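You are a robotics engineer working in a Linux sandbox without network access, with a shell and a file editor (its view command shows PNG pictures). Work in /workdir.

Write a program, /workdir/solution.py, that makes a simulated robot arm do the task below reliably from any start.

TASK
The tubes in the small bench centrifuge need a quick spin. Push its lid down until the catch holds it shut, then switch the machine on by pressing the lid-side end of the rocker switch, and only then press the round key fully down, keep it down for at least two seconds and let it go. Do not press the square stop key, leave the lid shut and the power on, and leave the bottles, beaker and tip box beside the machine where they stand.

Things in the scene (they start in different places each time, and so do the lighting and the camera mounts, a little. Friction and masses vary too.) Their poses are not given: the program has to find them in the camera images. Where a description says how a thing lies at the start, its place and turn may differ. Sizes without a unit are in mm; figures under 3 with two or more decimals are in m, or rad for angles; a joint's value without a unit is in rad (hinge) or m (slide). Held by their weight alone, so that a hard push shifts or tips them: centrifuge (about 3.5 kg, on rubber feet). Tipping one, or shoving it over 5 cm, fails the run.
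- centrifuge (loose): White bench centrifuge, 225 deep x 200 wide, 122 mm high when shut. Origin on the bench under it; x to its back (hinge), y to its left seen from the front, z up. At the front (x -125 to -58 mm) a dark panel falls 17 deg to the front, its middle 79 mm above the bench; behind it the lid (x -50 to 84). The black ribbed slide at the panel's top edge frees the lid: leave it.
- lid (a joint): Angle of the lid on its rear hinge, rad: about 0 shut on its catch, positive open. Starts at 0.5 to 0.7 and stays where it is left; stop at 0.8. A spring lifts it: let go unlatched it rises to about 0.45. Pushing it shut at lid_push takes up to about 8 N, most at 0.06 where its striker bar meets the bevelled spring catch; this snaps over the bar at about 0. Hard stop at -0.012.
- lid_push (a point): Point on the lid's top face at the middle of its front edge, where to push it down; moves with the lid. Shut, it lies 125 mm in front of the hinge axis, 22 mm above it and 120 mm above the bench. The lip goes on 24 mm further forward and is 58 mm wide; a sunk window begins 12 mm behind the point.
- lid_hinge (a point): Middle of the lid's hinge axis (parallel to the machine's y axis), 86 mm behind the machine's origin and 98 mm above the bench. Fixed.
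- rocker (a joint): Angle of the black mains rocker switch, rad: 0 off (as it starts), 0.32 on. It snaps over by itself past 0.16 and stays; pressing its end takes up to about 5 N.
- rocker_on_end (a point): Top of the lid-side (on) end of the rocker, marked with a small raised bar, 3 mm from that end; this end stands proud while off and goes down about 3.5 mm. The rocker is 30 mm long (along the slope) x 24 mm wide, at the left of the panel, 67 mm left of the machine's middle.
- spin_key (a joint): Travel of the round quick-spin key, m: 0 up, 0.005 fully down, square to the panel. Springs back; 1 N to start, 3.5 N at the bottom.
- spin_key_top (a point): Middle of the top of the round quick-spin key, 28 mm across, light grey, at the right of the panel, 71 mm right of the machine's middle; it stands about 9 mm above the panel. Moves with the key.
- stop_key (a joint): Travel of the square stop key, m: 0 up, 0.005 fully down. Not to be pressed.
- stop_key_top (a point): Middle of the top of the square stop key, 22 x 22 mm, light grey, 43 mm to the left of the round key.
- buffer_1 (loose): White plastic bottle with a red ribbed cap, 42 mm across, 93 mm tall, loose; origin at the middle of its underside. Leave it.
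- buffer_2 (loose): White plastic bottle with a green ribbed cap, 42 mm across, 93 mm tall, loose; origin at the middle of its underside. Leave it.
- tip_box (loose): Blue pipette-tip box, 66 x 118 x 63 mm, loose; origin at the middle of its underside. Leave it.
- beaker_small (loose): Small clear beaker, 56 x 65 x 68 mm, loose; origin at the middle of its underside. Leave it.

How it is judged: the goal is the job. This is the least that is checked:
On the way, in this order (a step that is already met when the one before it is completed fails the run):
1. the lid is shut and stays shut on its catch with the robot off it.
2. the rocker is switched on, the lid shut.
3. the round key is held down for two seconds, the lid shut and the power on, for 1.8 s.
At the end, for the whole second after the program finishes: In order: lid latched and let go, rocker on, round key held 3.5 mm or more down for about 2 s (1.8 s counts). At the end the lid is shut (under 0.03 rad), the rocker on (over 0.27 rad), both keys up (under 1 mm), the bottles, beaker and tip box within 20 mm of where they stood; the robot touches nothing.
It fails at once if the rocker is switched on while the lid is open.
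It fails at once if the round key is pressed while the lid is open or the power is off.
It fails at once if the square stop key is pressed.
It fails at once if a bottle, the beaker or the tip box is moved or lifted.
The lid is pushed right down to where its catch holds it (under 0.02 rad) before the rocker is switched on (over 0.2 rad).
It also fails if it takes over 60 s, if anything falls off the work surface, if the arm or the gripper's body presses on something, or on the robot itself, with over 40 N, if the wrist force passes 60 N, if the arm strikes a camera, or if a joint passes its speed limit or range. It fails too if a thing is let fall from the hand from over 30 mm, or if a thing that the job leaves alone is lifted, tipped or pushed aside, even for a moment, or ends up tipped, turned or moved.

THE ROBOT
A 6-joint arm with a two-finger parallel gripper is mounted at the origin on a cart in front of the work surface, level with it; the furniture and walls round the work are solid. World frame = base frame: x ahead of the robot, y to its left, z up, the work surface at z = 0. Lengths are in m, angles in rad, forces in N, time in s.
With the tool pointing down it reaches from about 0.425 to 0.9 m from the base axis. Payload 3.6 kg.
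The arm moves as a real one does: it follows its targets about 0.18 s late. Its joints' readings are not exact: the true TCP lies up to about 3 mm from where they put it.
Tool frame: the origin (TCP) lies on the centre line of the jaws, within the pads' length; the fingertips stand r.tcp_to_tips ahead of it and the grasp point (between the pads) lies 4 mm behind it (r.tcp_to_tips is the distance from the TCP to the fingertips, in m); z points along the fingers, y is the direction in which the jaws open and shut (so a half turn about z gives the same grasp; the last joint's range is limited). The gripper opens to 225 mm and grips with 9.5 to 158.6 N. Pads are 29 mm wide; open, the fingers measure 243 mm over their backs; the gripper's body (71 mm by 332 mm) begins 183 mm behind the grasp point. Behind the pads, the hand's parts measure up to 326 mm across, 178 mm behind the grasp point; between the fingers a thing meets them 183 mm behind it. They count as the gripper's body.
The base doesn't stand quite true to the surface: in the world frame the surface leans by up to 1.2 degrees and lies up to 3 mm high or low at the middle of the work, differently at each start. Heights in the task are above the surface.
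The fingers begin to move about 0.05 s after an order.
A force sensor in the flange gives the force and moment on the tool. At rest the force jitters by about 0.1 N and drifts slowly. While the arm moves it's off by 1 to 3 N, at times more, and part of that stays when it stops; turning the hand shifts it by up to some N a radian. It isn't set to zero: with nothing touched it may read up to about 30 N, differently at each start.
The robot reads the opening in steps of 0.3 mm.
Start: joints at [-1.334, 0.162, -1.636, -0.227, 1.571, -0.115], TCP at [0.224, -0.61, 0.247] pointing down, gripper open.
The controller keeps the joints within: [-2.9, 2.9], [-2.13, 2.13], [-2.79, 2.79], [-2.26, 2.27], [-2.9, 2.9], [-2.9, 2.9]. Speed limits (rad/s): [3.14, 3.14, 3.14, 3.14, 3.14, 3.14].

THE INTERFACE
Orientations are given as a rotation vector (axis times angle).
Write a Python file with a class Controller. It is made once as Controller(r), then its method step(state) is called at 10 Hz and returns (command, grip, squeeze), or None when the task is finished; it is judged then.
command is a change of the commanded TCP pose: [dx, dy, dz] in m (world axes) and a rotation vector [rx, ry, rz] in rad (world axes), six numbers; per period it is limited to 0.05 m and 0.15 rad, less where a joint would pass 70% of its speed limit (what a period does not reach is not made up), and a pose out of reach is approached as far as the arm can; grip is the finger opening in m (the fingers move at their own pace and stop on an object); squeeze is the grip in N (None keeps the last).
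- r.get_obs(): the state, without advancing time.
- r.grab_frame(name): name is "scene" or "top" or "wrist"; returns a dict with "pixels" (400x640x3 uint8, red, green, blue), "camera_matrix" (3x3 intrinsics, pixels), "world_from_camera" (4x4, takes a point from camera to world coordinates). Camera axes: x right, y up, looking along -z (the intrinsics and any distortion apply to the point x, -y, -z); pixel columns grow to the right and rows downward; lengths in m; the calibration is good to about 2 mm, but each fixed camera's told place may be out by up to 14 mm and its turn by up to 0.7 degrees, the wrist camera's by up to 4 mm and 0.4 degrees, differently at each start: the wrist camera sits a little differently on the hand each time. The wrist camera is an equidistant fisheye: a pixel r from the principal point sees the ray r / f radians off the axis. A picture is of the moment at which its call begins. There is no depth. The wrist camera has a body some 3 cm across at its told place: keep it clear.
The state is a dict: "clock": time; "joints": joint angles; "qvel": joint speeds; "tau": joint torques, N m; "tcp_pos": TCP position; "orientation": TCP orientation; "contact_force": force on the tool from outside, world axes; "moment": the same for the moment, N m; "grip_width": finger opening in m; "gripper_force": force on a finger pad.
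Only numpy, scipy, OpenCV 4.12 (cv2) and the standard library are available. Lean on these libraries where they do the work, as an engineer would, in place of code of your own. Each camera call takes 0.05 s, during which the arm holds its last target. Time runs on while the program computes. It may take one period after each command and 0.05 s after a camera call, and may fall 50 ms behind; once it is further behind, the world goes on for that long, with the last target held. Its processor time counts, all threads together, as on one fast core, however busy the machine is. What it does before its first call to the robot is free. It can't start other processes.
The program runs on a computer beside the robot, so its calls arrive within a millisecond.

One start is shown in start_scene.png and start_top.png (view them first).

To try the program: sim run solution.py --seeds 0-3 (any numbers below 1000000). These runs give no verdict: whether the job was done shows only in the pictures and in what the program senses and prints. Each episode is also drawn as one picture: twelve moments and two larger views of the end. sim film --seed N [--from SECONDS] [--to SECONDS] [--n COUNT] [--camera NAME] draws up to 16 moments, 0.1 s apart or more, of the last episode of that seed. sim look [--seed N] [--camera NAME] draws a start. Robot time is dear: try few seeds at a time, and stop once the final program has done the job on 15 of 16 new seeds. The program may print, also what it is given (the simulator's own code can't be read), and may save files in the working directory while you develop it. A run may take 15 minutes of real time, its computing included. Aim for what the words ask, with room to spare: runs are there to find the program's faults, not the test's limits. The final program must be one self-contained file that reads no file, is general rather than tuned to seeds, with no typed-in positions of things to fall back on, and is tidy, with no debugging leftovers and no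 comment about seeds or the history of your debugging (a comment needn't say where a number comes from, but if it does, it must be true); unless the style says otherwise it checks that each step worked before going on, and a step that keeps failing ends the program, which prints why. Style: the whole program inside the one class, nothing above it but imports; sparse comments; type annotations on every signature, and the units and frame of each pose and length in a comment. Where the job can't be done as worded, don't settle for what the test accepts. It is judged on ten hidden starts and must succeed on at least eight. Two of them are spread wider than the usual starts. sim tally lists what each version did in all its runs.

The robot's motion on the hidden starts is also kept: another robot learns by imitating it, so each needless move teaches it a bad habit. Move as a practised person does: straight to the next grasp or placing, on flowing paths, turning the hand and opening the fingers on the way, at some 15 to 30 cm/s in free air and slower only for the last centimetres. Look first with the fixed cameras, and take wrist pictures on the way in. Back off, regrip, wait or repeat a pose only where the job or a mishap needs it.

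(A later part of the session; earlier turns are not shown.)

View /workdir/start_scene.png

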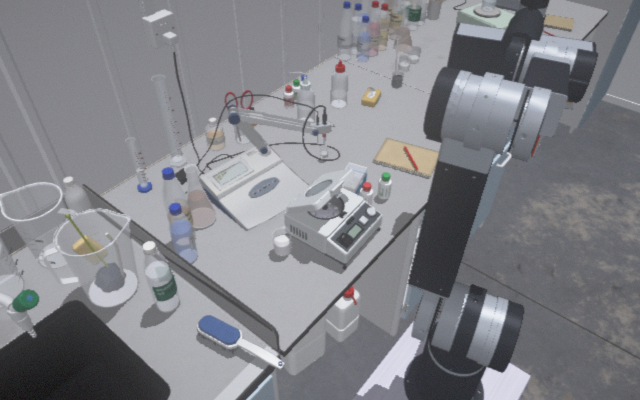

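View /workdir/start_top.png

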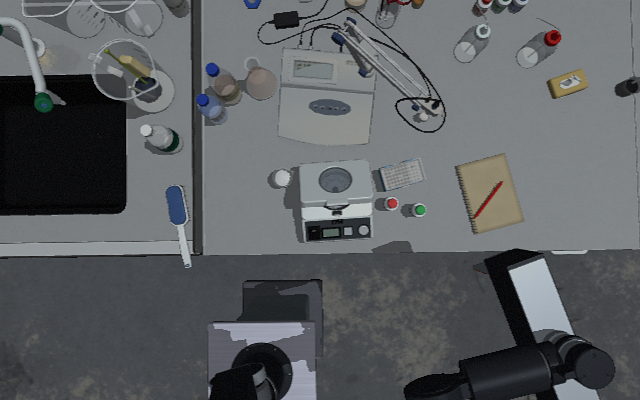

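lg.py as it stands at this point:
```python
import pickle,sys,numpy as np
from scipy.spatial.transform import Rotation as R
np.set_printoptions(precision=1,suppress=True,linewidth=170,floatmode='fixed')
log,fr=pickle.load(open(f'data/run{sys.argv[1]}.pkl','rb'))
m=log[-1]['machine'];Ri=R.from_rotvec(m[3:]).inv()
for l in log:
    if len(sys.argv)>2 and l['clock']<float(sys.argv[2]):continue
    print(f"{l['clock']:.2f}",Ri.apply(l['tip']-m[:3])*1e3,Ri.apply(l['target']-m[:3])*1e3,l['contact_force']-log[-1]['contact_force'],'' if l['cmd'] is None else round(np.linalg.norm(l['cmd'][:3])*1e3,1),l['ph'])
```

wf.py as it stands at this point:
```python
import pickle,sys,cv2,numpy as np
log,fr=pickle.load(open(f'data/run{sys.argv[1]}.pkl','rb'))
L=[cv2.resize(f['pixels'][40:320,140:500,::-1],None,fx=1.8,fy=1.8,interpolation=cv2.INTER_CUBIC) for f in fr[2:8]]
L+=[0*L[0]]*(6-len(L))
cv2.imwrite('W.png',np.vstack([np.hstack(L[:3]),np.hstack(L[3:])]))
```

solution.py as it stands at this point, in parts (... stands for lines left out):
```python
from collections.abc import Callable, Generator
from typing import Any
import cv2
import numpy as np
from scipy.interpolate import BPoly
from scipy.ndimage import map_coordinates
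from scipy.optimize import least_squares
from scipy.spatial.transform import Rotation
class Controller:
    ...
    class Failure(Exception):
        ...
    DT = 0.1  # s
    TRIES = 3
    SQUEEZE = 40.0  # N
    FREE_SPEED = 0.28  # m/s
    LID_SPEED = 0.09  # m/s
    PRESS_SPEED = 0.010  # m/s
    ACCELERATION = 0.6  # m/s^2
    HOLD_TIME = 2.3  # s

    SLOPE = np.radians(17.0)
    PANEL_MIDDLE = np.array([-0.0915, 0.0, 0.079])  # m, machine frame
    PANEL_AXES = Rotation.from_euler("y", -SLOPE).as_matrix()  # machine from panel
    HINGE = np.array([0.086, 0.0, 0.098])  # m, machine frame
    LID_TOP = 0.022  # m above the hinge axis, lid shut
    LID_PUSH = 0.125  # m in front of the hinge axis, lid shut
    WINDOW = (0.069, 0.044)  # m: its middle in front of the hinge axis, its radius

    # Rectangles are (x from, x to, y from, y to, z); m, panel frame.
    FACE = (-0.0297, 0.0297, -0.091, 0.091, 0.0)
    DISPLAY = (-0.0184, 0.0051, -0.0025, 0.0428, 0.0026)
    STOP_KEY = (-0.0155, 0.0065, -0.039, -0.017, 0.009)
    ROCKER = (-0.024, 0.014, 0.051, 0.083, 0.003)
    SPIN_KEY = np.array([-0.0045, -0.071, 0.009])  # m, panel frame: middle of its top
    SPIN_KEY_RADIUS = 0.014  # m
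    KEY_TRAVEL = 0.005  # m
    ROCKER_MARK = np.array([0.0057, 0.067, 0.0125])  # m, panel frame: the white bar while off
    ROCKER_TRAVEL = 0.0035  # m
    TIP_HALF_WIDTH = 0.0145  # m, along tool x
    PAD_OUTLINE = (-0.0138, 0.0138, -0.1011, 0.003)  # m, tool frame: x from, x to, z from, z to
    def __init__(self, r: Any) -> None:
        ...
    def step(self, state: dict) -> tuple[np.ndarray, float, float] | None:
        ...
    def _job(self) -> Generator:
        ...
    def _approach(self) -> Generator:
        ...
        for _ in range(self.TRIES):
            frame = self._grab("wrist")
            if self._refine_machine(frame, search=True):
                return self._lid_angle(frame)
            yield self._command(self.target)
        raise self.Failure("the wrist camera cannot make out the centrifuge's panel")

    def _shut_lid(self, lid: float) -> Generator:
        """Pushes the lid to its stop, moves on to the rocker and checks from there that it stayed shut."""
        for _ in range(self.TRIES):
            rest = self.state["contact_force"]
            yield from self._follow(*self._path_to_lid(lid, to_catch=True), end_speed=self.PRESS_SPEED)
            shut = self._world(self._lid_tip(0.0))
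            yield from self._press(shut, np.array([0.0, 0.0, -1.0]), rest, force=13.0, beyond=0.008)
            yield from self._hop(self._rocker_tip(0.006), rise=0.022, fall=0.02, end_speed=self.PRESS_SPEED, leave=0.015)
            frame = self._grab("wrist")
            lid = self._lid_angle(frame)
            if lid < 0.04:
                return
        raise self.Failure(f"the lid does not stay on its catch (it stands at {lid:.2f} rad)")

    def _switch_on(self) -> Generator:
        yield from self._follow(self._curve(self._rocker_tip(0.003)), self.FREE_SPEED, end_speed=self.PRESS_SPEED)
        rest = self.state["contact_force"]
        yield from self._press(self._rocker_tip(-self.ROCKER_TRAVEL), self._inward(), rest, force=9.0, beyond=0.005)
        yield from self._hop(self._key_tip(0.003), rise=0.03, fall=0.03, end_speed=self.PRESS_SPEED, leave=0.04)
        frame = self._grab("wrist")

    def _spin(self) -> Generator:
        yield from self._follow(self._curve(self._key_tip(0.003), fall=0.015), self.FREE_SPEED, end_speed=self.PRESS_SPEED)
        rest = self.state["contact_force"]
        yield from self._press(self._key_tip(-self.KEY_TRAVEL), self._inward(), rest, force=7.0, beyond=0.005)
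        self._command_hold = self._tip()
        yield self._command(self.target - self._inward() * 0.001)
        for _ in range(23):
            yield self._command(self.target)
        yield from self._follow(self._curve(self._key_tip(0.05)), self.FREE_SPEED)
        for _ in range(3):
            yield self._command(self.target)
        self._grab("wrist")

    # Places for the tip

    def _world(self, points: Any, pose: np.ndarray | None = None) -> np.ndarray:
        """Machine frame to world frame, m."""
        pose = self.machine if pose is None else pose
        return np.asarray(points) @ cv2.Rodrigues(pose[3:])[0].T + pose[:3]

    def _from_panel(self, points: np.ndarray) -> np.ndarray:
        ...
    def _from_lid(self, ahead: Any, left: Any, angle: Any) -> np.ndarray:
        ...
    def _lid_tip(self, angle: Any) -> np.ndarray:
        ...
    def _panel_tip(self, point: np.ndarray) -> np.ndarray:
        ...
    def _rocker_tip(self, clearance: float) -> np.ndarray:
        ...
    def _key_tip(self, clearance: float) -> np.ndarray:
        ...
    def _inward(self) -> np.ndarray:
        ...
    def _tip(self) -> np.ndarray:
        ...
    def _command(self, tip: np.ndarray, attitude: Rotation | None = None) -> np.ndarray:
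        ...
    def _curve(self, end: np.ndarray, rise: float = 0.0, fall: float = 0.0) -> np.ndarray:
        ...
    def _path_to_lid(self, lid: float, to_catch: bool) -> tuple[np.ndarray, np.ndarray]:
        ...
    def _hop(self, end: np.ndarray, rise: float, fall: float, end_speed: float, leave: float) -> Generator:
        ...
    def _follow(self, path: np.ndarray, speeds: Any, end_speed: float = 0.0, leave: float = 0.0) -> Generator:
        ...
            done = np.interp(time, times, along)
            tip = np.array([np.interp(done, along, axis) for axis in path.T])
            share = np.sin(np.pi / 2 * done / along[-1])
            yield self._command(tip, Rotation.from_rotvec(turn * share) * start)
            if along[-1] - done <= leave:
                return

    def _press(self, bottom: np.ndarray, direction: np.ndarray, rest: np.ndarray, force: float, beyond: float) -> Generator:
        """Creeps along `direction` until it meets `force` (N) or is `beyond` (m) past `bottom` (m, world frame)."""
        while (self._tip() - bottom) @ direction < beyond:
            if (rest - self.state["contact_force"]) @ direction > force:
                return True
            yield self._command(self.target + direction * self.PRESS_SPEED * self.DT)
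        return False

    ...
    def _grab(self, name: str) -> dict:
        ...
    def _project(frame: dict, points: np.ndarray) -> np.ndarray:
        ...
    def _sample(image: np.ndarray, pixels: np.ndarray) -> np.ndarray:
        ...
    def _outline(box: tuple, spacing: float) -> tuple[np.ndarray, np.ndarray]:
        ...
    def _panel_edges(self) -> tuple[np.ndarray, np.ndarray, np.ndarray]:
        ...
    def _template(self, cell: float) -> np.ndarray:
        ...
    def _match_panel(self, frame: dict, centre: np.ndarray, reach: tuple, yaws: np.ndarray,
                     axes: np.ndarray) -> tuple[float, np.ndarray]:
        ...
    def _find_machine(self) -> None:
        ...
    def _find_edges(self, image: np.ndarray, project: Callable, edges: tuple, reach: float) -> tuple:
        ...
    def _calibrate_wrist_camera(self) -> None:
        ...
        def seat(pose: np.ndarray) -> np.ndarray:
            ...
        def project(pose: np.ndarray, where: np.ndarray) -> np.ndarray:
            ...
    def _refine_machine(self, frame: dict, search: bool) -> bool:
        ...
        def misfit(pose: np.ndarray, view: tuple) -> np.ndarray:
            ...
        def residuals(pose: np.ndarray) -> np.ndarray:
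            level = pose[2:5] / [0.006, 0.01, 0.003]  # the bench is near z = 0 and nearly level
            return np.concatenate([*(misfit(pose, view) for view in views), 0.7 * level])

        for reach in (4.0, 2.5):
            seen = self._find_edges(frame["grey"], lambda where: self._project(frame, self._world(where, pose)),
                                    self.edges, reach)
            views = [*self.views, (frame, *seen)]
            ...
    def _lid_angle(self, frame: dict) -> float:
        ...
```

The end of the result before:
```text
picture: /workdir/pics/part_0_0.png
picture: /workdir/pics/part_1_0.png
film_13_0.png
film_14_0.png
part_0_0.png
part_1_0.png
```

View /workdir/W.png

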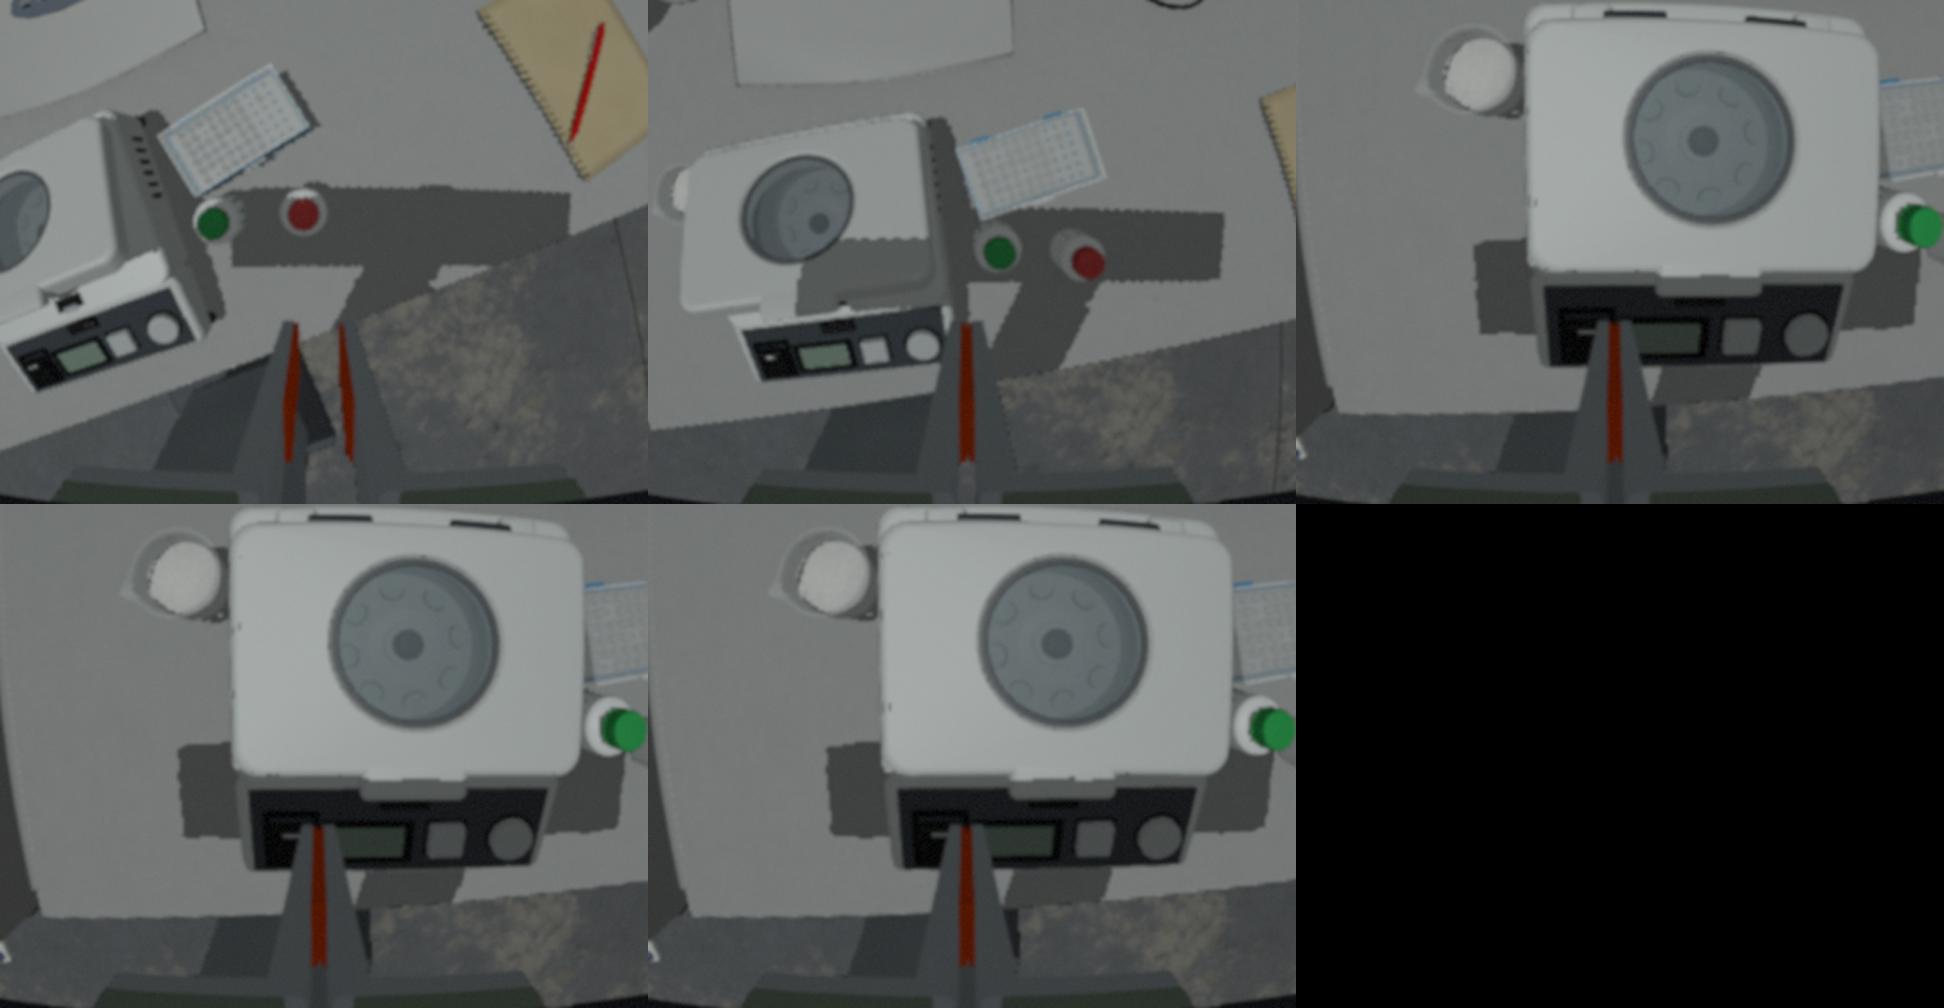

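```bash
cd /workdir; cat > m5.py <<'E'
import pickle,numpy as np,cv2
from solution import Controller
np.set_printoptions(precision=4,suppress=True,linewidth=170)
log,fr=pickle.load(open('data/run0.pkl','rb'))
class Rb:
    tcp_to_tips=.008
    def grab_frame(s,n):return s.f
r=Rb();c=Controller(r);c.machine=log[-1]['machine']
L=[]
for i in (2,3,4,5,6):
    r.f=fr[i];f=c._grab('wrist');c.views=[];c.state=fr[i]['st']
    print(c._refine_machine(f,False),c.q,c.machine,c._rocker_tip(0),c._world(c.PANEL_MIDDLE))
    u,v=np.meshgrid(np.arange(-20,180,.4)/1e3,np.arange(110,-110,-.4)/1e3,indexing='ij')
    q=c._project(f,c._world(c._from_lid(u,v,0.55 if i<4 else 0))).astype(np.float32)
    im=cv2.remap(f['pixels'][:,:,::-1].copy(),q,None,cv2.INTER_CUBIC)
    for y in (0,25,69,113,125,149):im[int((y+20)/.4),::4]=(0,0,255)
    im[::4,275]=(0,0,255);L.append(im)
cv2.imwrite('W2.png',np.hstack(L[:3]))
E
python3 m5.py
```

View /workdir/W2.png

```text
True 1.0 [ 0.5257 -0.1269 -0.0021  0.0277 -0.0016 -0.046 ] [ 0.4283 -0.058   0.0934] [ 0.4342 -0.1249  0.0768]
True 0.9615384615384616 [ 0.5264 -0.1301 -0.      0.0217 -0.0019 -0.048 ] [ 0.4291 -0.0604  0.0951] [ 0.4348 -0.1275  0.0788]
True 0.7769230769230769 [ 0.5292 -0.1311  0.004  -0.0001 -0.0006 -0.0369] [ 0.4313 -0.0604  0.0977] [ 0.4377 -0.1277  0.0829]
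True 0.7769230769230769 [ 0.5291 -0.131   0.0039 -0.0028 -0.0002 -0.0353] [ 0.4312 -0.0603  0.0975] [ 0.4377 -0.1276  0.0829]
True 0.7769230769230769 [ 0.5292 -0.1311  0.004   0.0032  0.0002 -0.0385] [ 0.4315 -0.0606  0.098 ] [ 0.4378 -0.1278  0.083 ]
```

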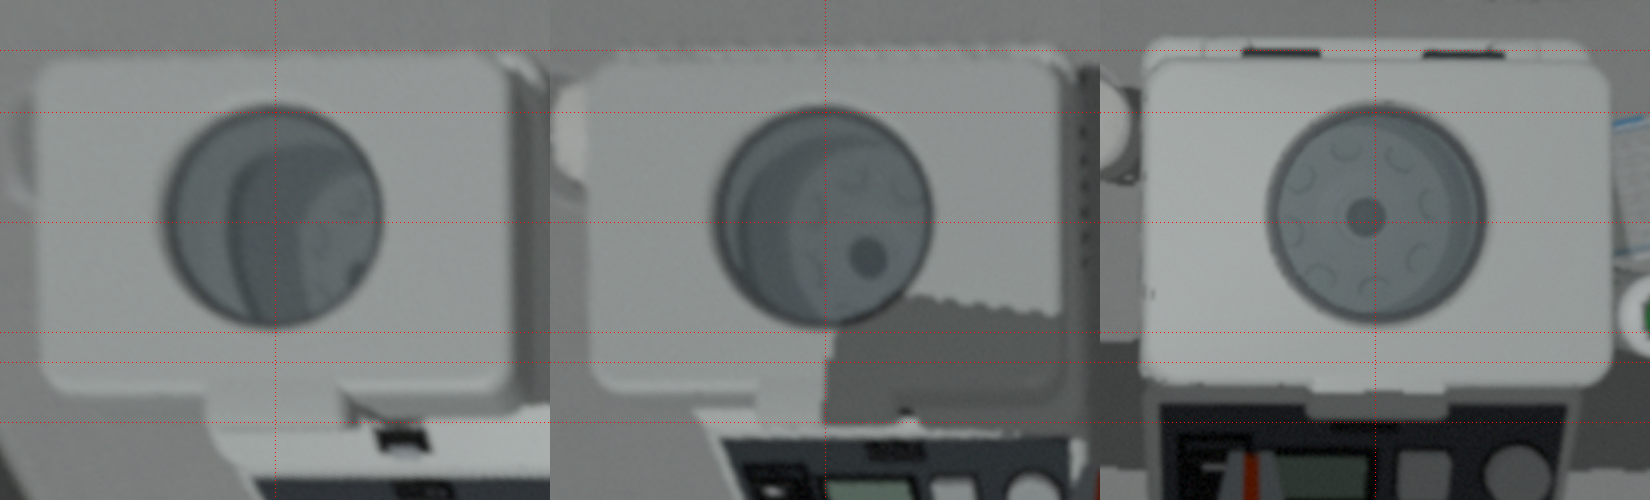

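```bash
cd /workdir; python3 - <<'E'
s=open('solution.py').read()
s=s.replace("WINDOW = (0.069, 0.044)","WINDOW = (0.066, 0.0445)")
a=s.index("    def _shut_lid");b=s.index("    # Places for the tip")
s=s[:a]+'''    def _shut_lid(self, lid: float) -> Generator:
        """Pushes the lid to its stop, moves on to the rocker and checks from there that it stayed shut."""
        for _ in range(self.TRIES):
            rest = self.state["contact_force"]
            yield from self._follow(*self._path_to_lid(lid, to_catch=True), end_speed=self.PRESS_SPEED)
            shut = self._world(self._lid_tip(0.0))
            yield from self._press(shut, rest, force=13.0, beyond=0.008)
            yield from self._hop(self._rocker_tip(0.012), rise=0.045, fall=0.035, end_speed=0.05, leave=0.0)
            frame = self._grab("wrist")
            self._refine_machine(frame, search=False)
            lid = self._lid_angle(frame)
            if lid < 0.2:
                return
        raise self.Failure(f"the lid does not stay on its catch (it stands at {lid:.2f} rad)")

    def _switch_on(self) -> Generator:
        yield from self._follow(self._curve(self._rocker_tip(0.002)), 0.05, end_speed=self.PRESS_SPEED)
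        rest = self.state["contact_force"]
        yield from self._press(self._rocker_tip(-self.ROCKER_TRAVEL), rest, force=9.0, beyond=0.007)
        yield from self._hop(self._key_tip(0.012), rise=0.04, fall=0.03, end_speed=0.05, leave=0.0)
        frame = self._grab("wrist")
        self._refine_machine(frame, search=False)

    def _spin(self) -> Generator:
        yield from self._follow(self._curve(self._key_tip(0.002)), 0.05, end_speed=self.PRESS_SPEED)
        rest = self.state["contact_force"]
        yield from self._press(self._key_tip(-self.KEY_TRAVEL), rest, force=7.0, beyond=0.007)
        yield self._command(self.target + [0, 0, 0.001])
        for _ in range(23):
            yield self._command(self.target)
        yield from self._follow(self._curve(self._key_tip(0.05)), self.FREE_SPEED)
        for _ in range(3):
            yield self._command(self.target)
        self._refine_machine(self._grab("wrist"), False)

'''+s[b:]
a=s.index("    def _press");b=s.index("    # Vision")
s=s[:a]+'''    def _press(self, bottom: np.ndarray, rest: np.ndarray, force: float, beyond: float) -> Generator:
        """Creeps down until it meets `force` (N) or is `beyond` (m) past `bottom` (m, world frame)."""
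        outward = np.r_[bottom[:2], 0.0] / np.hypot(*bottom[:2])
        while self._tip()[2] > bottom[2] - beyond:
            load = self.state["contact_force"][2] - rest[2]
            if load > force:
                return True
            step = np.array([0, 0, -1.0]) - (0.5 * outward if self.target[2] < bottom[2] else 0.0)
            yield self._command(self.target + step * self.PRESS_SPEED * self.DT)
        return False

'''+s[b:]
s=s.replace("views = [*self.views, (frame, *seen)]","views = [(frame, *seen)]")
open('solution.py','w').write(s)
E
cat solution.py wrap.txt > dbg.py; sim run dbg.py --seeds 1; python3 lg.py 1 2.5; python3 wf.py 1
```

View /workdir/W.png

```text
seed 1: ran (14.94 s, 0.09 s of it while the program computed)
  peaks (forces smoothed over 0.04 s; joint_speed as a share of its limit): {'wrist_N': 16.19, 'joint_speed': 0.19}
  printed:
    refine 1.99 True [ 0.5381 -0.0755 -0.0031  0.0053 -0.0003  0.0351] [ 0.4354 -0.0126  0.091 ]
    lid 1.99 0.5700000000000001
    refine 2.34 True [ 0.5394 -0.0779 -0.0003  0.0022 -0.0003  0.0338] [ 0.4367 -0.0145  0.0936]
    lid 2.34 0.5650000000000001
    refine 6.39 True [ 0.5415 -0.0776  0.0018 -0.0005  0.0001  0.0336] [ 0.439  -0.0139  0.0956]
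    lid 6.39 0.04000000000000001
    refine 8.74 True [ 0.5401 -0.0773  0.0006  0.0031 -0.0005  0.0368] [ 0.4373 -0.0143  0.0945]
    refine 13.59 True [ 0.5397 -0.0773  0.0008  0.0004  0.001   0.0383] [ 0.437  -0.0142  0.0947]
    Done: lid latched, power on, quick-spin key held and released.
    saved 1
seed 1 drawn, picture: /workdir/pics/film_15_1.png
1 run
2.59 [-47.0 -74.3 248.8] [ -5.7 -17.2 241.7] [-0.2  0.5  0.5] 27.3 _shut_lid/_follow
2.69 [-33.9 -53.0 248.3] [  2.4  -5.0 223.9] [-0.4 -0.8  2.2] 23.1 _shut_lid/_follow
2.79 [-19.9 -32.1 244.0] [  4.8  -1.5 206.9] [-1.2  2.3  0.1] 17.5 _shut_lid/_follow
2.89 [ -5.4 -17.2 237.4] [  4.9  -1.0 195.4] [1.6 3.0 4.1] 11.6 _shut_lid/_follow
2.99 [  1.2  -7.8 223.2] [ -1.3  -0.9 189.0] [ 0.1  1.8 -0.3] 8.9 _shut_lid/_follow
3.09 [  3.0  -3.5 209.5] [ -7.0  -0.9 182.2] [ 1.3  1.4 -2.2] 8.9 _shut_lid/_follow
3.19 [  0.8  -1.9 199.7] [-12.4  -0.9 175.0] [ 0.8 -0.4 -0.4] 8.9 _shut_lid/_follow
3.29 [ -3.3  -0.6 190.1] [-17.2  -0.8 167.6] [ 1.0  1.3 -0.2] 8.9 _shut_lid/_follow
3.39 [ -8.3   0.6 180.5] [-21.6  -0.8 159.8] [-0.4 -0.6  4.5] 8.9 _shut_lid/_follow
3.49 [-13.8   0.7 171.3] [-25.4  -0.8 151.7] [-1.7  1.0  3.4] 8.9 _shut_lid/_follow
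3.59 [-18.5   0.3 163.7] [-28.7  -0.7 143.5] [-0.2  4.1  2.8] 8.9 _shut_lid/_follow
3.69 [-22.4  -0.2 156.4] [-31.4  -0.7 135.0] [0.2 4.1 3.1] 8.9 _shut_lid/_follow
3.79 [-25.9  -0.6 149.4] [-33.5  -0.7 126.7] [2.4 4.8 3.4] 8.5 _shut_lid/_follow
3.89 [-28.4  -1.0 143.3] [-34.4  -0.7 122.8] [-0.3  5.0  6.0] 4.0 _shut_lid/_follow
3.99 [-31.0  -1.1 135.8] [-34.3  -0.7 121.8] [-1.8  5.4  4.2] 1.0 _shut_lid/_press
4.09 [-32.8  -1.1 129.3] [-34.3  -0.7 120.8] [-1.8  6.0  6.8] 1.0 _shut_lid/_press
4.19 [-33.6  -1.1 125.8] [-34.3  -0.7 119.8] [-4.1  5.7  8.9] 1.0 _shut_lid/_press
4.29 [-34.1  -1.0 123.8] [-34.3  -0.7 118.8] [-4.0  5.5  7.5] 1.0 _shut_lid/_press
4.39 [-34.4  -1.0 122.3] [-34.3  -0.7 117.8] [-5.2  4.9  7.1] 1.0 _shut_lid/_press
4.49 [-34.6  -1.0 121.1] [-34.8  -0.6 116.8] [-4.9  4.1  6.1] 1.1 _shut_lid/_press
4.59 [-34.6  -1.1 120.0] [-35.3  -0.5 115.8] [-4.8  3.0  5.9] 1.1 _shut_lid/_press
4.69 [-34.8  -1.1 119.0] [-35.8  -0.4 114.8] [-4.1  2.7  5.6] 1.1 _shut_lid/_press
4.79 [-35.1  -1.0 118.2] [-36.3  -0.3 113.8] [-3.3  3.1  6.1] 1.1 _shut_lid/_press
4.89 [-35.2  -1.0 117.4] [-36.8  -0.2 112.8] [-1.3  3.1  5.7] 1.1 _shut_lid/_press
4.99 [-35.4  -1.0 116.6] [-37.3  -0.1 111.8] [0.1 2.6 5.6] 1.1 _shut_lid/_press
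5.09 [-35.6  -1.0 115.9] [-37.8   0.0 110.8] [1.4 3.1 6.5] 1.1 _shut_lid/_press
5.19 [-35.7  -1.0 115.2] [-38.3   0.1 109.8] [2.4 3.4 8.3] 1.1 _shut_lid/_press
5.29 [-35.8  -1.0 114.6] [-38.8   0.2 108.8] [2.8 3.7 9.3] 1.1 _shut_lid/_press
5.39 [-35.9  -1.0 113.9] [-39.2   0.3 107.8] [ 3.6  4.0 10.5] 1.1 _shut_lid/_press
5.49 [-36.1  -1.0 113.2] [-39.7   0.4 106.8] [ 4.5  3.7 12.2] 1.1 _shut_lid/_press
5.59 [-36.1  -1.0 112.6] [-39.9   0.5 110.1] [ 5.0  3.5 13.6] 3.2 _shut_lid/_hop/_follow
5.69 [-36.2  -1.0 112.1] [-41.8   2.5 119.2] [ 6.4  2.8 14.0] 9.5 _shut_lid/_hop/_follow
5.79 [-36.3  -1.0 112.1] [-49.7  10.6 130.2] [12.0  1.4 10.7] 15.8 _shut_lid/_hop/_follow
5.89 [-41.1   0.6 113.5] [-64.7  26.1 135.6] [ 8.1 -1.6  4.7] 22.3 _shut_lid/_hop/_follow
5.99 [-48.8   5.3 119.3] [-83.1  45.0 132.5] [ 0.6 -3.4 -0.9] 26.5 _shut_lid/_hop/_follow
6.09 [-55.6  14.7 129.7] [-96.3  58.6 123.4] [ 3.1 -0.9  3.7] 21.1 _shut_lid/_hop/_follow
6.19 [-69.3  29.8 132.2] [-102.9   65.4  112.2] [0.2 2.3 2.6] 14.6 _shut_lid/_hop/_follow
6.29 [-85.5  45.1 126.3] [-104.1   66.7  104.1] [-0.5  1.5  0.8] 8.3 _shut_lid/_hop/_follow
6.39 [-97.0  55.7 116.7] [-101.9   67.1   99.4] [-1.8  2.9  0.2] 5.3 _switch_on/_follow
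6.54 [-103.0   62.6  106.9] [-98.9  67.2  96.5] [-0.8  1.3 -1.3] 4.1 _switch_on/_follow
6.64 [-101.5   64.4  104.5] [-98.9  67.2  95.5] [-0.5  0.4  1.1] 1.0 _switch_on/_press
6.74 [-99.9  65.5 101.0] [-98.9  67.2  94.5] [ 0.3 -0.1  0.7] 1.0 _switch_on/_press
6.84 [-99.0  66.2  98.3] [-98.9  67.2  93.5] [ 0.1  1.0 -0.5] 1.0 _switch_on/_press
6.94 [-98.8  66.6  96.5] [-98.9  67.2  92.5] [0.3 0.9 0.5] 1.0 _switch_on/_press
7.04 [-98.7  66.8  95.1] [-98.9  67.2  91.5] [0.6 0.7 0.4] 1.0 _switch_on/_press
7.14 [-98.7  66.9  93.9] [-98.9  67.2  90.5] [0.1 0.7 0.7] 1.0 _switch_on/_press
7.24 [-98.8  66.9  92.8] [-99.4  67.2  89.5] [0.1 0.2 0.2] 1.1 _switch_on/_press
7.34 [-98.9  67.0  91.8] [-99.9  67.2  88.5] [-0.1  0.5  0.7] 1.1 _switch_on/_press
7.44 [-99.1  67.1  90.7] [-100.4   67.3   87.5] [-0.1  0.5  0.9] 1.1 _switch_on/_press
7.54 [-99.5  67.2  89.7] [-100.9   67.3   86.5] [-0.2  0.4  0.9] 1.1 _switch_on/_press
7.64 [-99.5  67.1  89.2] [-101.4   67.3   85.5] [0.4 0.6 5.5] 1.1 _switch_on/_press
7.74 [-99.3  67.1  88.8] [-101.4   67.1   88.3] [ 0.6  1.1 10.8] 2.8 _switch_on/_hop/_follow
7.84 [-99.8  67.2  87.9] [-101.8   63.9   95.9] [0.6 0.9 3.5] 8.2 _switch_on/_hop/_follow
7.94 [-100.3   67.3   87.6] [-102.8   53.5  104.8] [ 4.6 -0.5  4.3] 13.7 _switch_on/_hop/_follow
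8.04 [-105.7   67.1   87.3] [-104.6   35.8  112.2] [-1.8  2.9 -3.9] 19.3 _switch_on/_hop/_follow
8.14 [-105.8   60.1   94.9] [-107.0   11.6  117.1] [0.7 2.9 0.9] 24.8 _switch_on/_hop/_follow
8.24 [-106.2   46.8  102.8] [-109.6  -15.1  118.7] [-0.3  3.6 -0.2] 26.9 _switch_on/_hop/_follow
8.34 [-107.7   27.5  108.8] [-112.0  -39.1  117.0] [0.0 1.3 0.5] 24.1 _switch_on/_hop/_follow
8.44 [-109.5    4.1  112.8] [-113.7  -57.0  112.5] [ 0.1  1.0 -1.0] 18.6 _switch_on/_hop/_follow
8.54 [-111.5  -19.6  115.2] [-114.8  -68.0  105.6] [0.4 0.6 1.8] 13.0 _switch_on/_hop/_follow
8.64 [-115.6  -39.0  111.8] [-115.1  -70.8   98.7] [-1.7 -0.1 -0.6] 7.4 _switch_on/_hop/_follow
8.74 [-115.1  -55.1  109.0] [-114.7  -71.5   94.6] [-0.5 -1.5 -1.1] 4.2 _spin/_follow
8.89 [-112.9  -68.1  103.9] [-114.0  -71.4   90.4] [-0.2 -0.9  0.0] 4.2 _spin/_follow
8.99 [-113.6  -70.4   99.0] [-113.4  -71.1   87.6] [-0.1  0.1  0.1] 2.9 _spin/_follow
9.09 [-113.7  -71.2   94.5] [-113.4  -71.1   86.6] [-0.0  0.1 -0.1] 1.0 _spin/_press
9.19 [-113.5  -71.3   90.8] [-113.4  -71.1   85.6] [0.5 0.5 0.6] 1.0 _spin/_press
9.29 [-113.4  -71.4   88.5] [-113.4  -71.1   84.6] [0.2 1.3 0.3] 1.0 _spin/_press
9.39 [-113.3  -71.4   87.1] [-113.4  -71.1   83.6] [-0.1  0.7  0.2] 1.0 _spin/_press
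9.49 [-113.3  -71.5   86.0] [-113.4  -71.1   82.6] [0.1 0.8 0.2] 1.0 _spin/_press
9.59 [-113.3  -71.4   84.9] [-113.4  -71.1   81.6] [0.1 0.8 0.9] 1.0 _spin/_press
9.69 [-113.2  -71.5   83.9] [-113.4  -71.1   80.6] [0.9 1.1 2.1] 1.0 _spin/_press
9.79 [-113.1  -71.6   83.1] [-113.9  -70.9   79.6] [1.0 1.0 2.9] 1.1 _spin/_press
9.89 [-113.0  -71.6   82.1] [-114.3  -70.7   78.6] [1.7 0.9 3.1] 1.1 _spin/_press
9.99 [-113.2  -71.5   81.2] [-114.8  -70.5   77.6] [1.8 0.2 3.1] 1.1 _spin/_press
10.09 [-113.5  -71.3   80.2] [-115.2  -70.4   76.6] [ 2.7 -0.3  4.0] 1.1 _spin/_press
10.19 [-113.9  -71.1   79.2] [-115.7  -70.2   75.6] [ 2.9 -0.3  4.9] 1.1 _spin/_press
10.29 [-114.1  -71.0   78.4] [-115.7  -70.2   76.6] [ 2.7 -0.8  9.4] 1.0 _spin
10.39 [-114.0  -71.0   78.1] [-115.7  -70.2   76.6] [ 0.9  0.1 13.9] 0.0 _spin
10.49 [-114.0  -71.0   78.1] [-115.7  -70.2   76.6] [ 1.2 -0.0 14.5] 0.0 _spin
10.59 [-114.0  -71.0   78.1] [-115.7  -70.2   76.6] [ 1.2  0.0 14.6] 0.0 _spin
10.69 [-114.0  -71.0   78.1] [-115.7  -70.2   76.6] [ 1.4 -0.0 14.6] 0.0 _spin
10.79 [-114.0  -71.1   78.1] [-115.7  -70.2   76.6] [ 1.4 -0.1 14.8] 0.0 _spin
10.89 [-114.0  -71.0   78.0] [-115.7  -70.2   76.6] [ 1.3  0.1 14.6] 0.0 _spin
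10.99 [-114.0  -71.1   78.1] [-115.7  -70.2   76.6] [ 1.5 -0.1 14.5] 0.0 _spin
11.09 [-114.0  -71.1   78.1] [-115.7  -70.2   76.6] [ 1.3 -0.1 14.6] 0.0 _spin
11.19 [-114.0  -71.0   78.0] [-115.7  -70.2   76.6] [ 1.3  0.1 14.7] 0.0 _spin
11.29 [-114.0  -71.0   78.1] [-115.7  -70.2   76.6] [ 1.6 -0.1 14.7] 0.0 _spin
11.39 [-114.0  -71.0   78.1] [-115.7  -70.2   76.6] [ 1.5  0.0 14.6] 0.0 _spin
11.49 [-114.0  -71.0   78.0] [-115.7  -70.2   76.6] [ 1.4 -0.0 14.5] 0.0 _spin
11.59 [-114.0  -71.0   78.1] [-115.7  -70.2   76.6] [ 1.3 -0.2 14.7] 0.0 _spin
11.69 [-114.0  -71.0   78.1] [-115.7  -70.2   76.6] [ 1.3 -0.0 14.6] 0.0 _spin
11.79 [-114.0  -71.0   78.1] [-115.7  -70.2   76.6] [ 1.4 -0.1 14.6] 0.0 _spin
11.89 [-114.0  -71.0   78.1] [-115.7  -70.2   76.6] [ 1.6 -0.1 14.6] 0.0 _spin
11.99 [-114.0  -71.0   78.0] [-115.7  -70.2   76.6] [ 1.6 -0.3 14.8] 0.0 _spin
12.09 [-114.0  -71.0   78.1] [-115.7  -70.2   76.6] [ 1.5 -0.1 14.7] 0.0 _spin
12.19 [-114.0  -71.0   78.1] [-115.7  -70.2   76.6] [ 1.4 -0.0 14.7] 0.0 _spin
12.29 [-114.0  -71.0   78.1] [-115.7  -70.2   76.6] [ 1.5 -0.0 14.8] 0.0 _spin
12.39 [-114.0  -71.0   78.0] [-115.7  -70.2   76.6] [ 1.6 -0.1 14.5] 0.0 _spin
12.49 [-114.0  -71.0   78.0] [-115.7  -70.2   76.6] [ 1.4 -0.0 14.8] 0.0 _spin
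12.59 [-114.0  -71.1   78.1] [-115.7  -70.2   76.6] [ 1.4  0.2 14.7] 0.0 _spin
12.69 [-114.0  -71.0   78.0] [-116.4  -70.2   79.8] [ 1.3  0.1 14.9] 3.2 _spin/_follow
12.79 [-114.0  -71.1   78.1] [-118.3  -70.4   89.3] [ 1.9  1.9 14.7] 9.7 _spin/_follow
12.89 [-115.0  -70.9   78.2] [-121.6  -70.7  105.1] [ 6.1 -2.5  7.9] 16.1 _spin/_follow
12.99 [-120.8  -68.5   79.7] [-124.9  -71.0  120.9] [ 2.1 -0.8 -0.4] 16.1 _spin/_follow
13.09 [-124.1  -68.1   89.5] [-126.8  -71.1  130.3] [ 0.2  2.4 -1.7] 9.7 _spin/_follow
13.19 [-126.3  -68.7  103.3] [-127.5  -71.2  133.5] [-0.1  1.1  1.1] 3.2 _spin/_follow
13.29 [-128.3  -69.1  115.1] [-127.5  -71.2  133.5] [0.6 1.4 1.5] 0.0 _spin
13.39 [-129.7  -69.3  122.4] [-127.5  -71.2  133.5] [-0.5  1.2 -0.1] 0.0 _spin
13.49 [-129.5  -69.9  127.4] [-127.5  -71.2  133.5] [-0.6  0.4  0.5] 0.0 _spin
13.59 [-128.8  -70.5  130.4] [-127.5  -71.2  133.5] [0.0 0.0 0.0]
```

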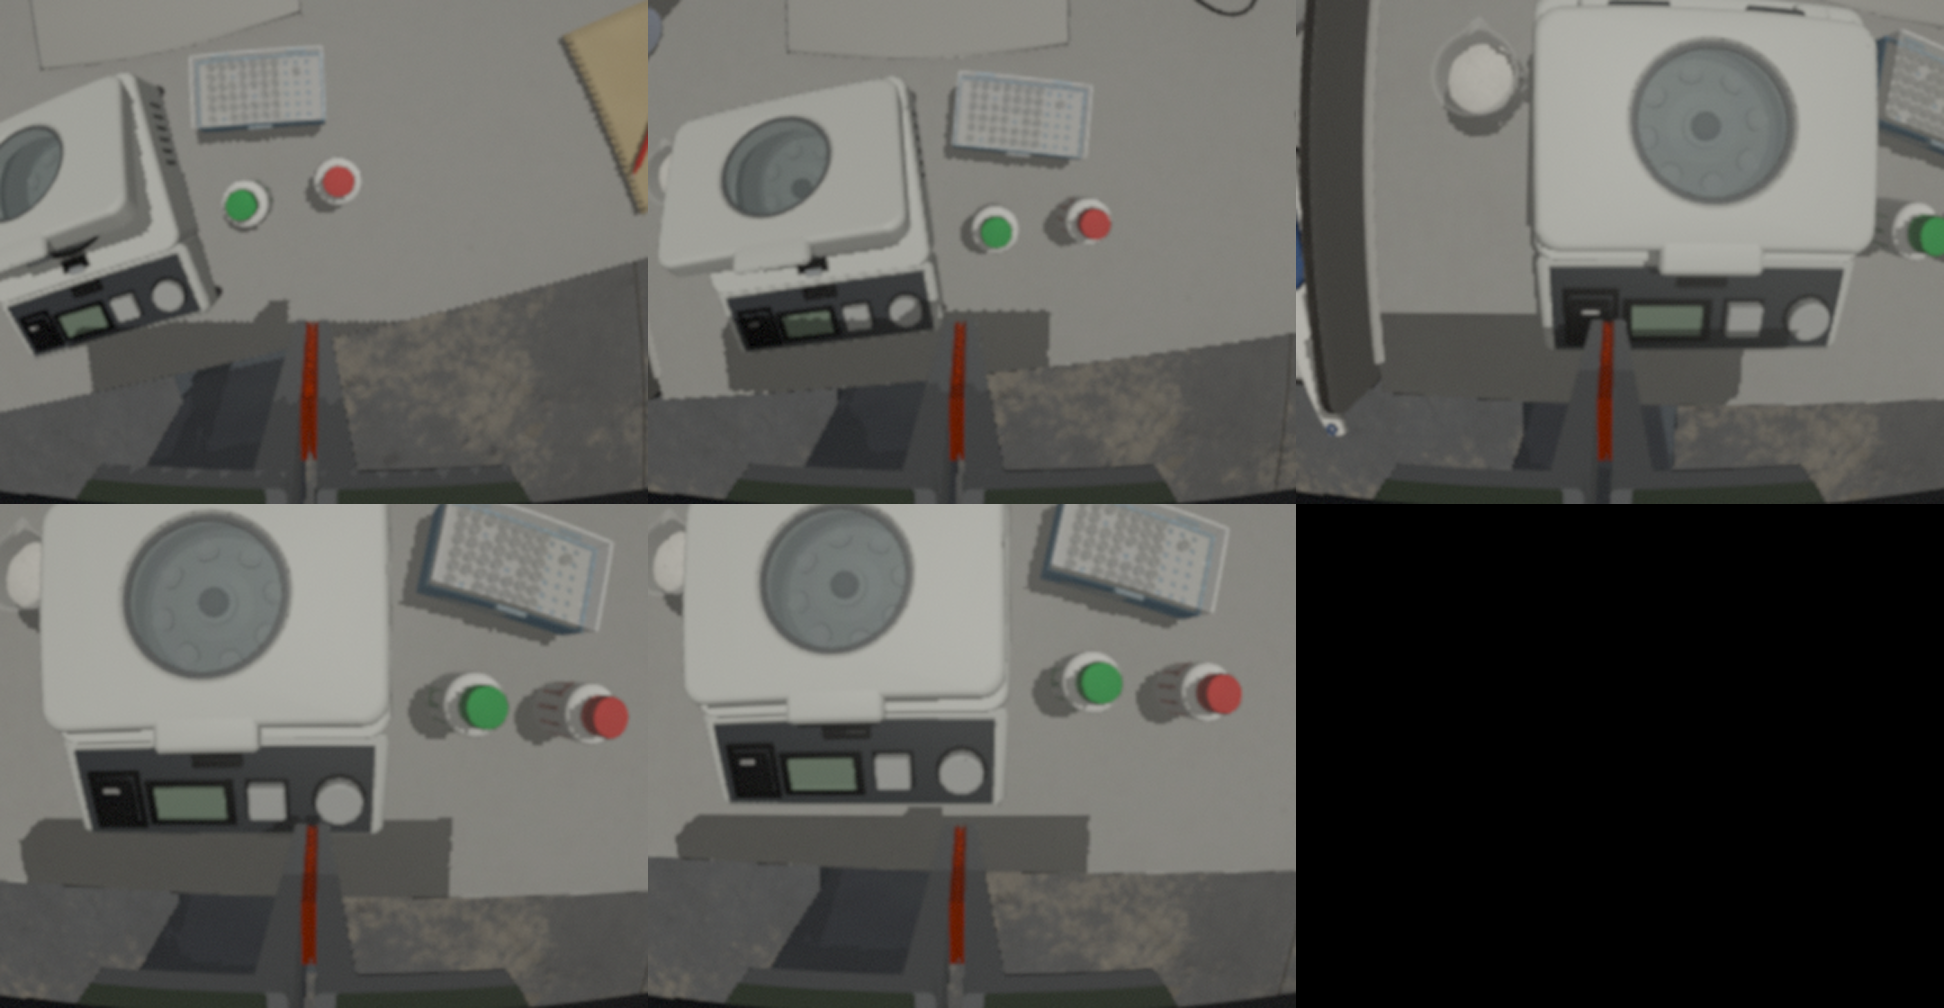

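```bash
cd /workdir; cat > rk.py <<'E'
import pickle,sys,numpy as np,cv2
from solution import Controller
np.set_printoptions(precision=4,suppress=True,linewidth=170)
class Rb:
    tcp_to_tips=.008
    def grab_frame(s,n):return s.f
rows=[]
for k in sys.argv[1:]:
  log,fr=pickle.load(open(f'data/run{k}.pkl','rb'))
  r=Rb();c=Controller(r);c.machine=log[-1]['machine']
  L=[]
  for F in fr[4:7]:
    r.f=F;f=c._grab('wrist');c.state=F['st'];c._refine_machine(f,False)
    u,v=np.meshgrid(np.arange(35,-35,-.125)/1e3,np.arange(100,30,-.125)/1e3,indexing='ij')
    q=c._project(f,c._world(c._from_panel(np.stack([u,v,0*u+.0125],-1)))).astype(np.float32)
    im=cv2.remap(f['pixels'][:,:,::-1].copy(),q,None,cv2.INTER_CUBIC);im=(255*(im/255.)**.5).astype(np.uint8)
    for y in (-10,0,10):im[int((35-y)*8),::4]=(0,0,255)
    im[::4,33*8]=(0,0,255);L.append(im)
  rows.append(np.hstack(L))
cv2.imwrite('W2.png',np.vstack(rows))
E
python3 rk.py 1; sim film --seed 1 --from 7.3 --to 8.1 --n 4 --camera wrist
```

View /workdir/W2.png

View /workdir/pics/film_15_1.png

```text
picture: /workdir/pics/part_2_1.png
```

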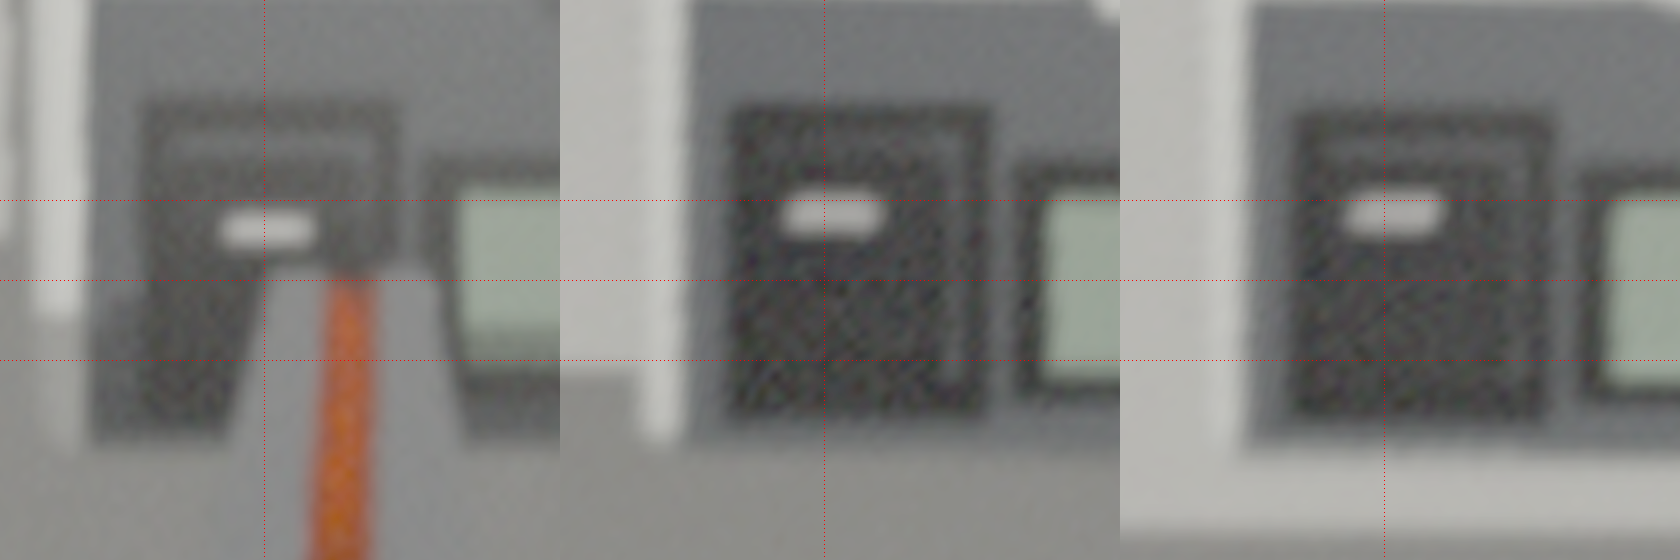

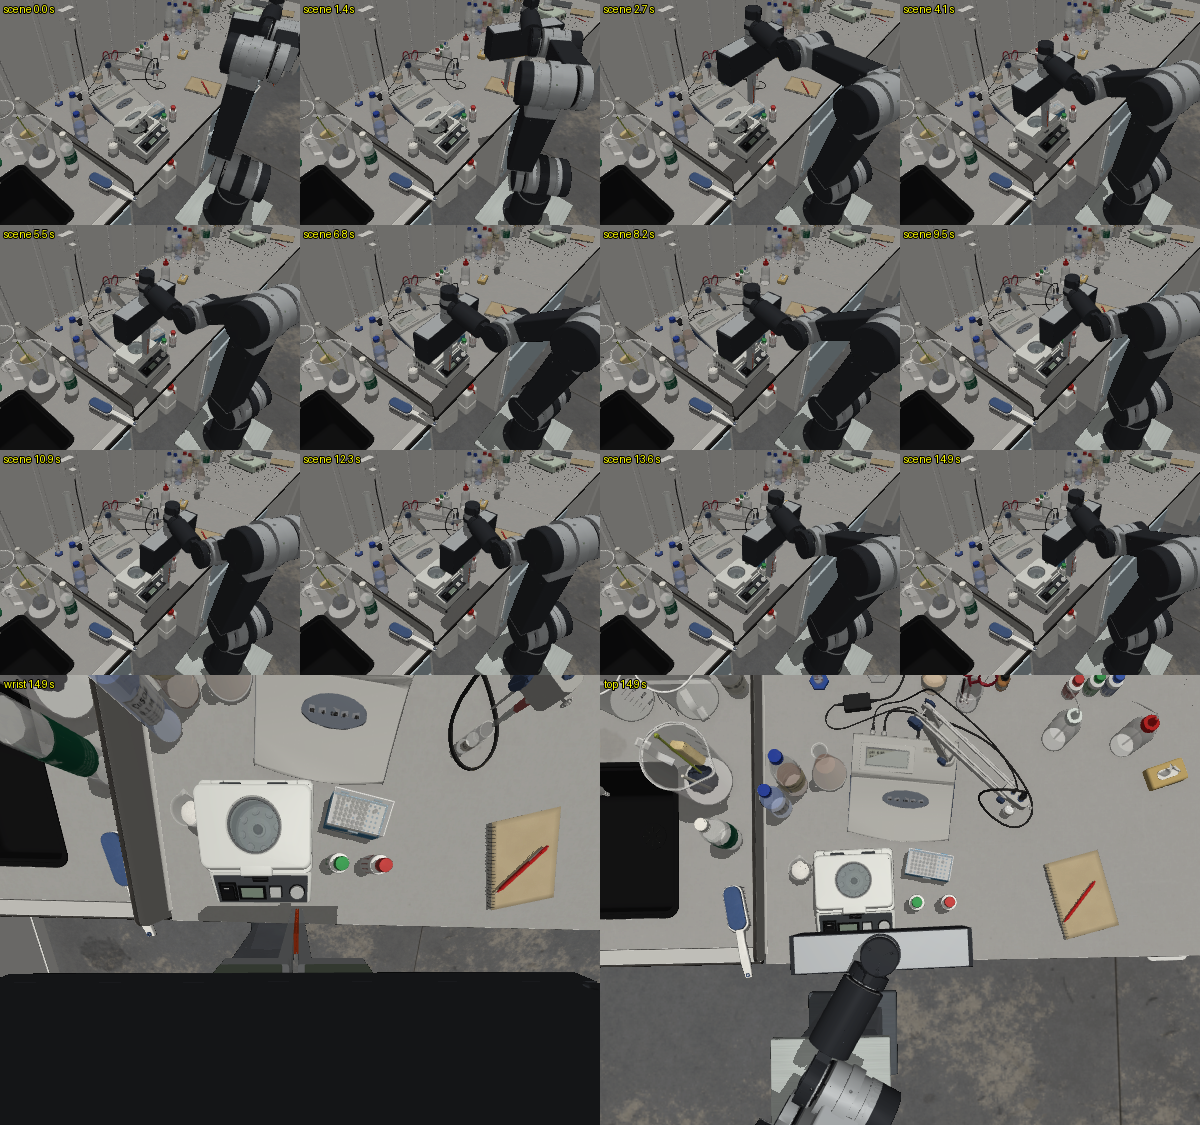

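```bash
cd /workdir; cat solution.py wrap.txt > dbg2.py; cat >> dbg2.py <<'E'
Base2=Controller
class Controller(Base2):
    def touch(s,x,y,z0):
        yield from s._follow(s._curve(s._world([x,y,z0])),0.05)
        for _ in range(4): yield s._command(s.target)
        f0=s.state['contact_force'][2]
        for _ in range(60):
            if s.state['contact_force'][2]-f0>0.7: break
            yield s._command(s.target-[0,0,.0004])
        p=Rotation.from_rotvec(s.machine[3:]).inv().apply(s._tip()-s.machine[:3])
        print('touch',(p*1e3).round(1),round(s.state['contact_force'][2]-f0,1))
        yield s._command(s.target+[0,0,.003])
        s.velocity=np.zeros(3)
        return p[2]
    def _switch_on(s):
        yield from s._follow(s._curve(s._world([-.11,.067,.1])),0.05)
        z=.088
        for x in (-.110,-.106,-.102,-.099,-.096,-.093,-.090,-.086):
            z=yield from s.touch(x,.067,z+.004)
        yield from s._follow(s._curve(s._world([-.095,.067,z+.003])),0.05)
        for _ in range(4): yield s._command(s.target)
        f0=s.state['contact_force']
        while s.state['contact_force'][2]-f0[2]<14:
            yield s._command(s.target-[0,0,.0003])
            print((Rotation.from_rotvec(s.machine[3:]).inv().apply(s._tip()-s.machine[:3])*1e3).round(1),(s.state['contact_force']-f0).round(1))
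        yield from s._hop(s._key_tip(0.012), rise=0.04, fall=0.03, end_speed=0.0, leave=0.0)
        z=.083
        for x in (-.118,-.112,-.106,-.102,-.098,-.094):
            z=yield from s.touch(x,-.071,z+.004)
    def _spin(s):
        yield from s._follow(s._curve(s._key_tip(0.04)),0.1)
E
sim run dbg2.py --seeds 2
```

```text
seed 2: ran (42.44 s, 0.09 s of it while the program computed)
  peaks (forces smoothed over 0.04 s; joint_speed as a share of its limit): {'wrist_N': 20.34, 'joint_speed': 0.18}
  printed:
    refine 1.69 True [ 0.5244 -0.1579 -0.0049  0.0168 -0.0012 -0.0888] [ 0.4302 -0.0838  0.0899]
    lid 1.69 0.6050000000000001
    refine 2.14 True [ 0.5257 -0.1608 -0.0024  0.0059 -0.0009 -0.0864] [ 0.4314 -0.0859  0.0917]
    lid 2.14 0.5900000000000001
    refine 5.89 True [ 0.5272 -0.1609 -0.0012  0.008   0.     -0.0869] [ 0.433  -0.0862  0.0932]
    lid 5.89 3.469446951953614e-18
    touch [-109.9   66.6   85.2] 1.1
    touch [-103.7   65.9   88.9] 3.0
    touch [-100.9   66.3   90.4] 6.2
    touch [-97.8  66.3  91.9] 4.2
    touch [-92.8  66.   96.8] 1.2
    touch [-92.9  66.8  95.2] 0.8
    touch [-87.1  65.8 101. ] 0.8
    touch [-85.9  66.5  95.4] 0.7
    [-94.8  66.8  98.9] [ 0.   0.4 -0. ]
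    [-95.   66.7  98.8] [0.5 0.8 0.3]
    [-95.3  66.7  98.4] [0.3 0.6 0.2]
    [-95.7  66.8  98.1] [0.  0.3 0.1]
    [-96.1  66.9  97.8] [ 0.2  0.3 -0.2]
    [-96.3  67.   97.6] [-0.1  0.4  0. ]
    [-95.4  66.7  98.1] [0.3 0.1 0.2]
    [-94.9  66.6  98.3] [-0.3  0.4 -0. ]
    [-94.8  66.5  97.8] [-0.3  0.7 -0.1]
    [-94.9  66.6  97.1] [ 0.1  0.7 -0.3]
    [-94.8  66.8  96.5] [-0.2  0.7 -0.2]
    [-94.9  66.8  95.9] [ 0.2  0.8 -0.1]
    [-94.9  66.8  95.6] [ 0.3  0.4 -0.2]
    [-94.9  66.8  95.2] [-0.2  0.1 -0.5]
    [-94.9  66.8  94.9] [-0.2  0.5 -0.2]
    [-94.9  66.8  94.6] [-0.4  0.4  0.2]
    [-94.9  66.8  94.3] [-0.2  0.5  0.2]
    [-94.9  66.8  94. ] [-0.2  0.4  0.3]
    [-94.9  66.8  93.7] [-0.1  0.5 -0. ]
    [-94.9  66.8  93.4] [-0.1  0.3  0.2]
    [-94.9  66.8  93.1] [-0.2  0.5  0.1]
    [-94.9  66.8  92.8] [-0.2  0.4  0. ]
    [-94.8  66.8  92.5] [-0.   0.3  0.2]
    [-94.8  66.8  92.3] [-0.4  0.3  0.9]
    [-94.7  66.7  92.1] [-1.2  0.8  3. ]
    [-94.7  66.7  91.8] [-2.5  1.1  5.1]
    [-94.5  66.7  91.6] [0.7 0.8 3.1]
    [-94.4  66.7  91.4] [1.3 0.6 3.8]
    [-94.3  66.7  91.2] [2.2 1.  4.6]
    [-94.2  66.6  90.9] [3.1 1.4 5. ]
    [-94.1  66.6  90.7] [3.8 1.6 5.3]
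    [-93.9  66.5  90.6] [4.3 1.8 5.1]
    [-94.2  66.6  90.1] [ 2.8 -0.   2.7]
    [-95.4  66.9  88.8] [-0.8  0.5 -0.4]
    [-95.4  66.9  88.5] [-1.1  0.6  2. ]
    [-95.3  66.9  88.3] [-2.9  1.3  4.3]
    [-95.2  66.9  88.1] [-5.   2.4  7.4]
    [-95.1  66.8  87.9] [-7.   3.9 11.1]
    [-95.   66.8  87.8] [-10.    4.3  14.7]
    touch [-117.9  -71.5   83. ] 0.7
    touch [-110.8  -72.2   85.4] 1.0
    touch [-103.9  -72.7   89. ] 1.1
    touch [-101.7  -71.4   87.9] 1.1
    touch [-95.2 -72.9  93.1] 1.1
    touch [-93.9 -71.3  91.5] 0.7
    Done: lid latched, power on, quick-spin key held and released.
    saved 2
seed 2 drawn, picture: /workdir/pics/film_16_2.png
1 run
```

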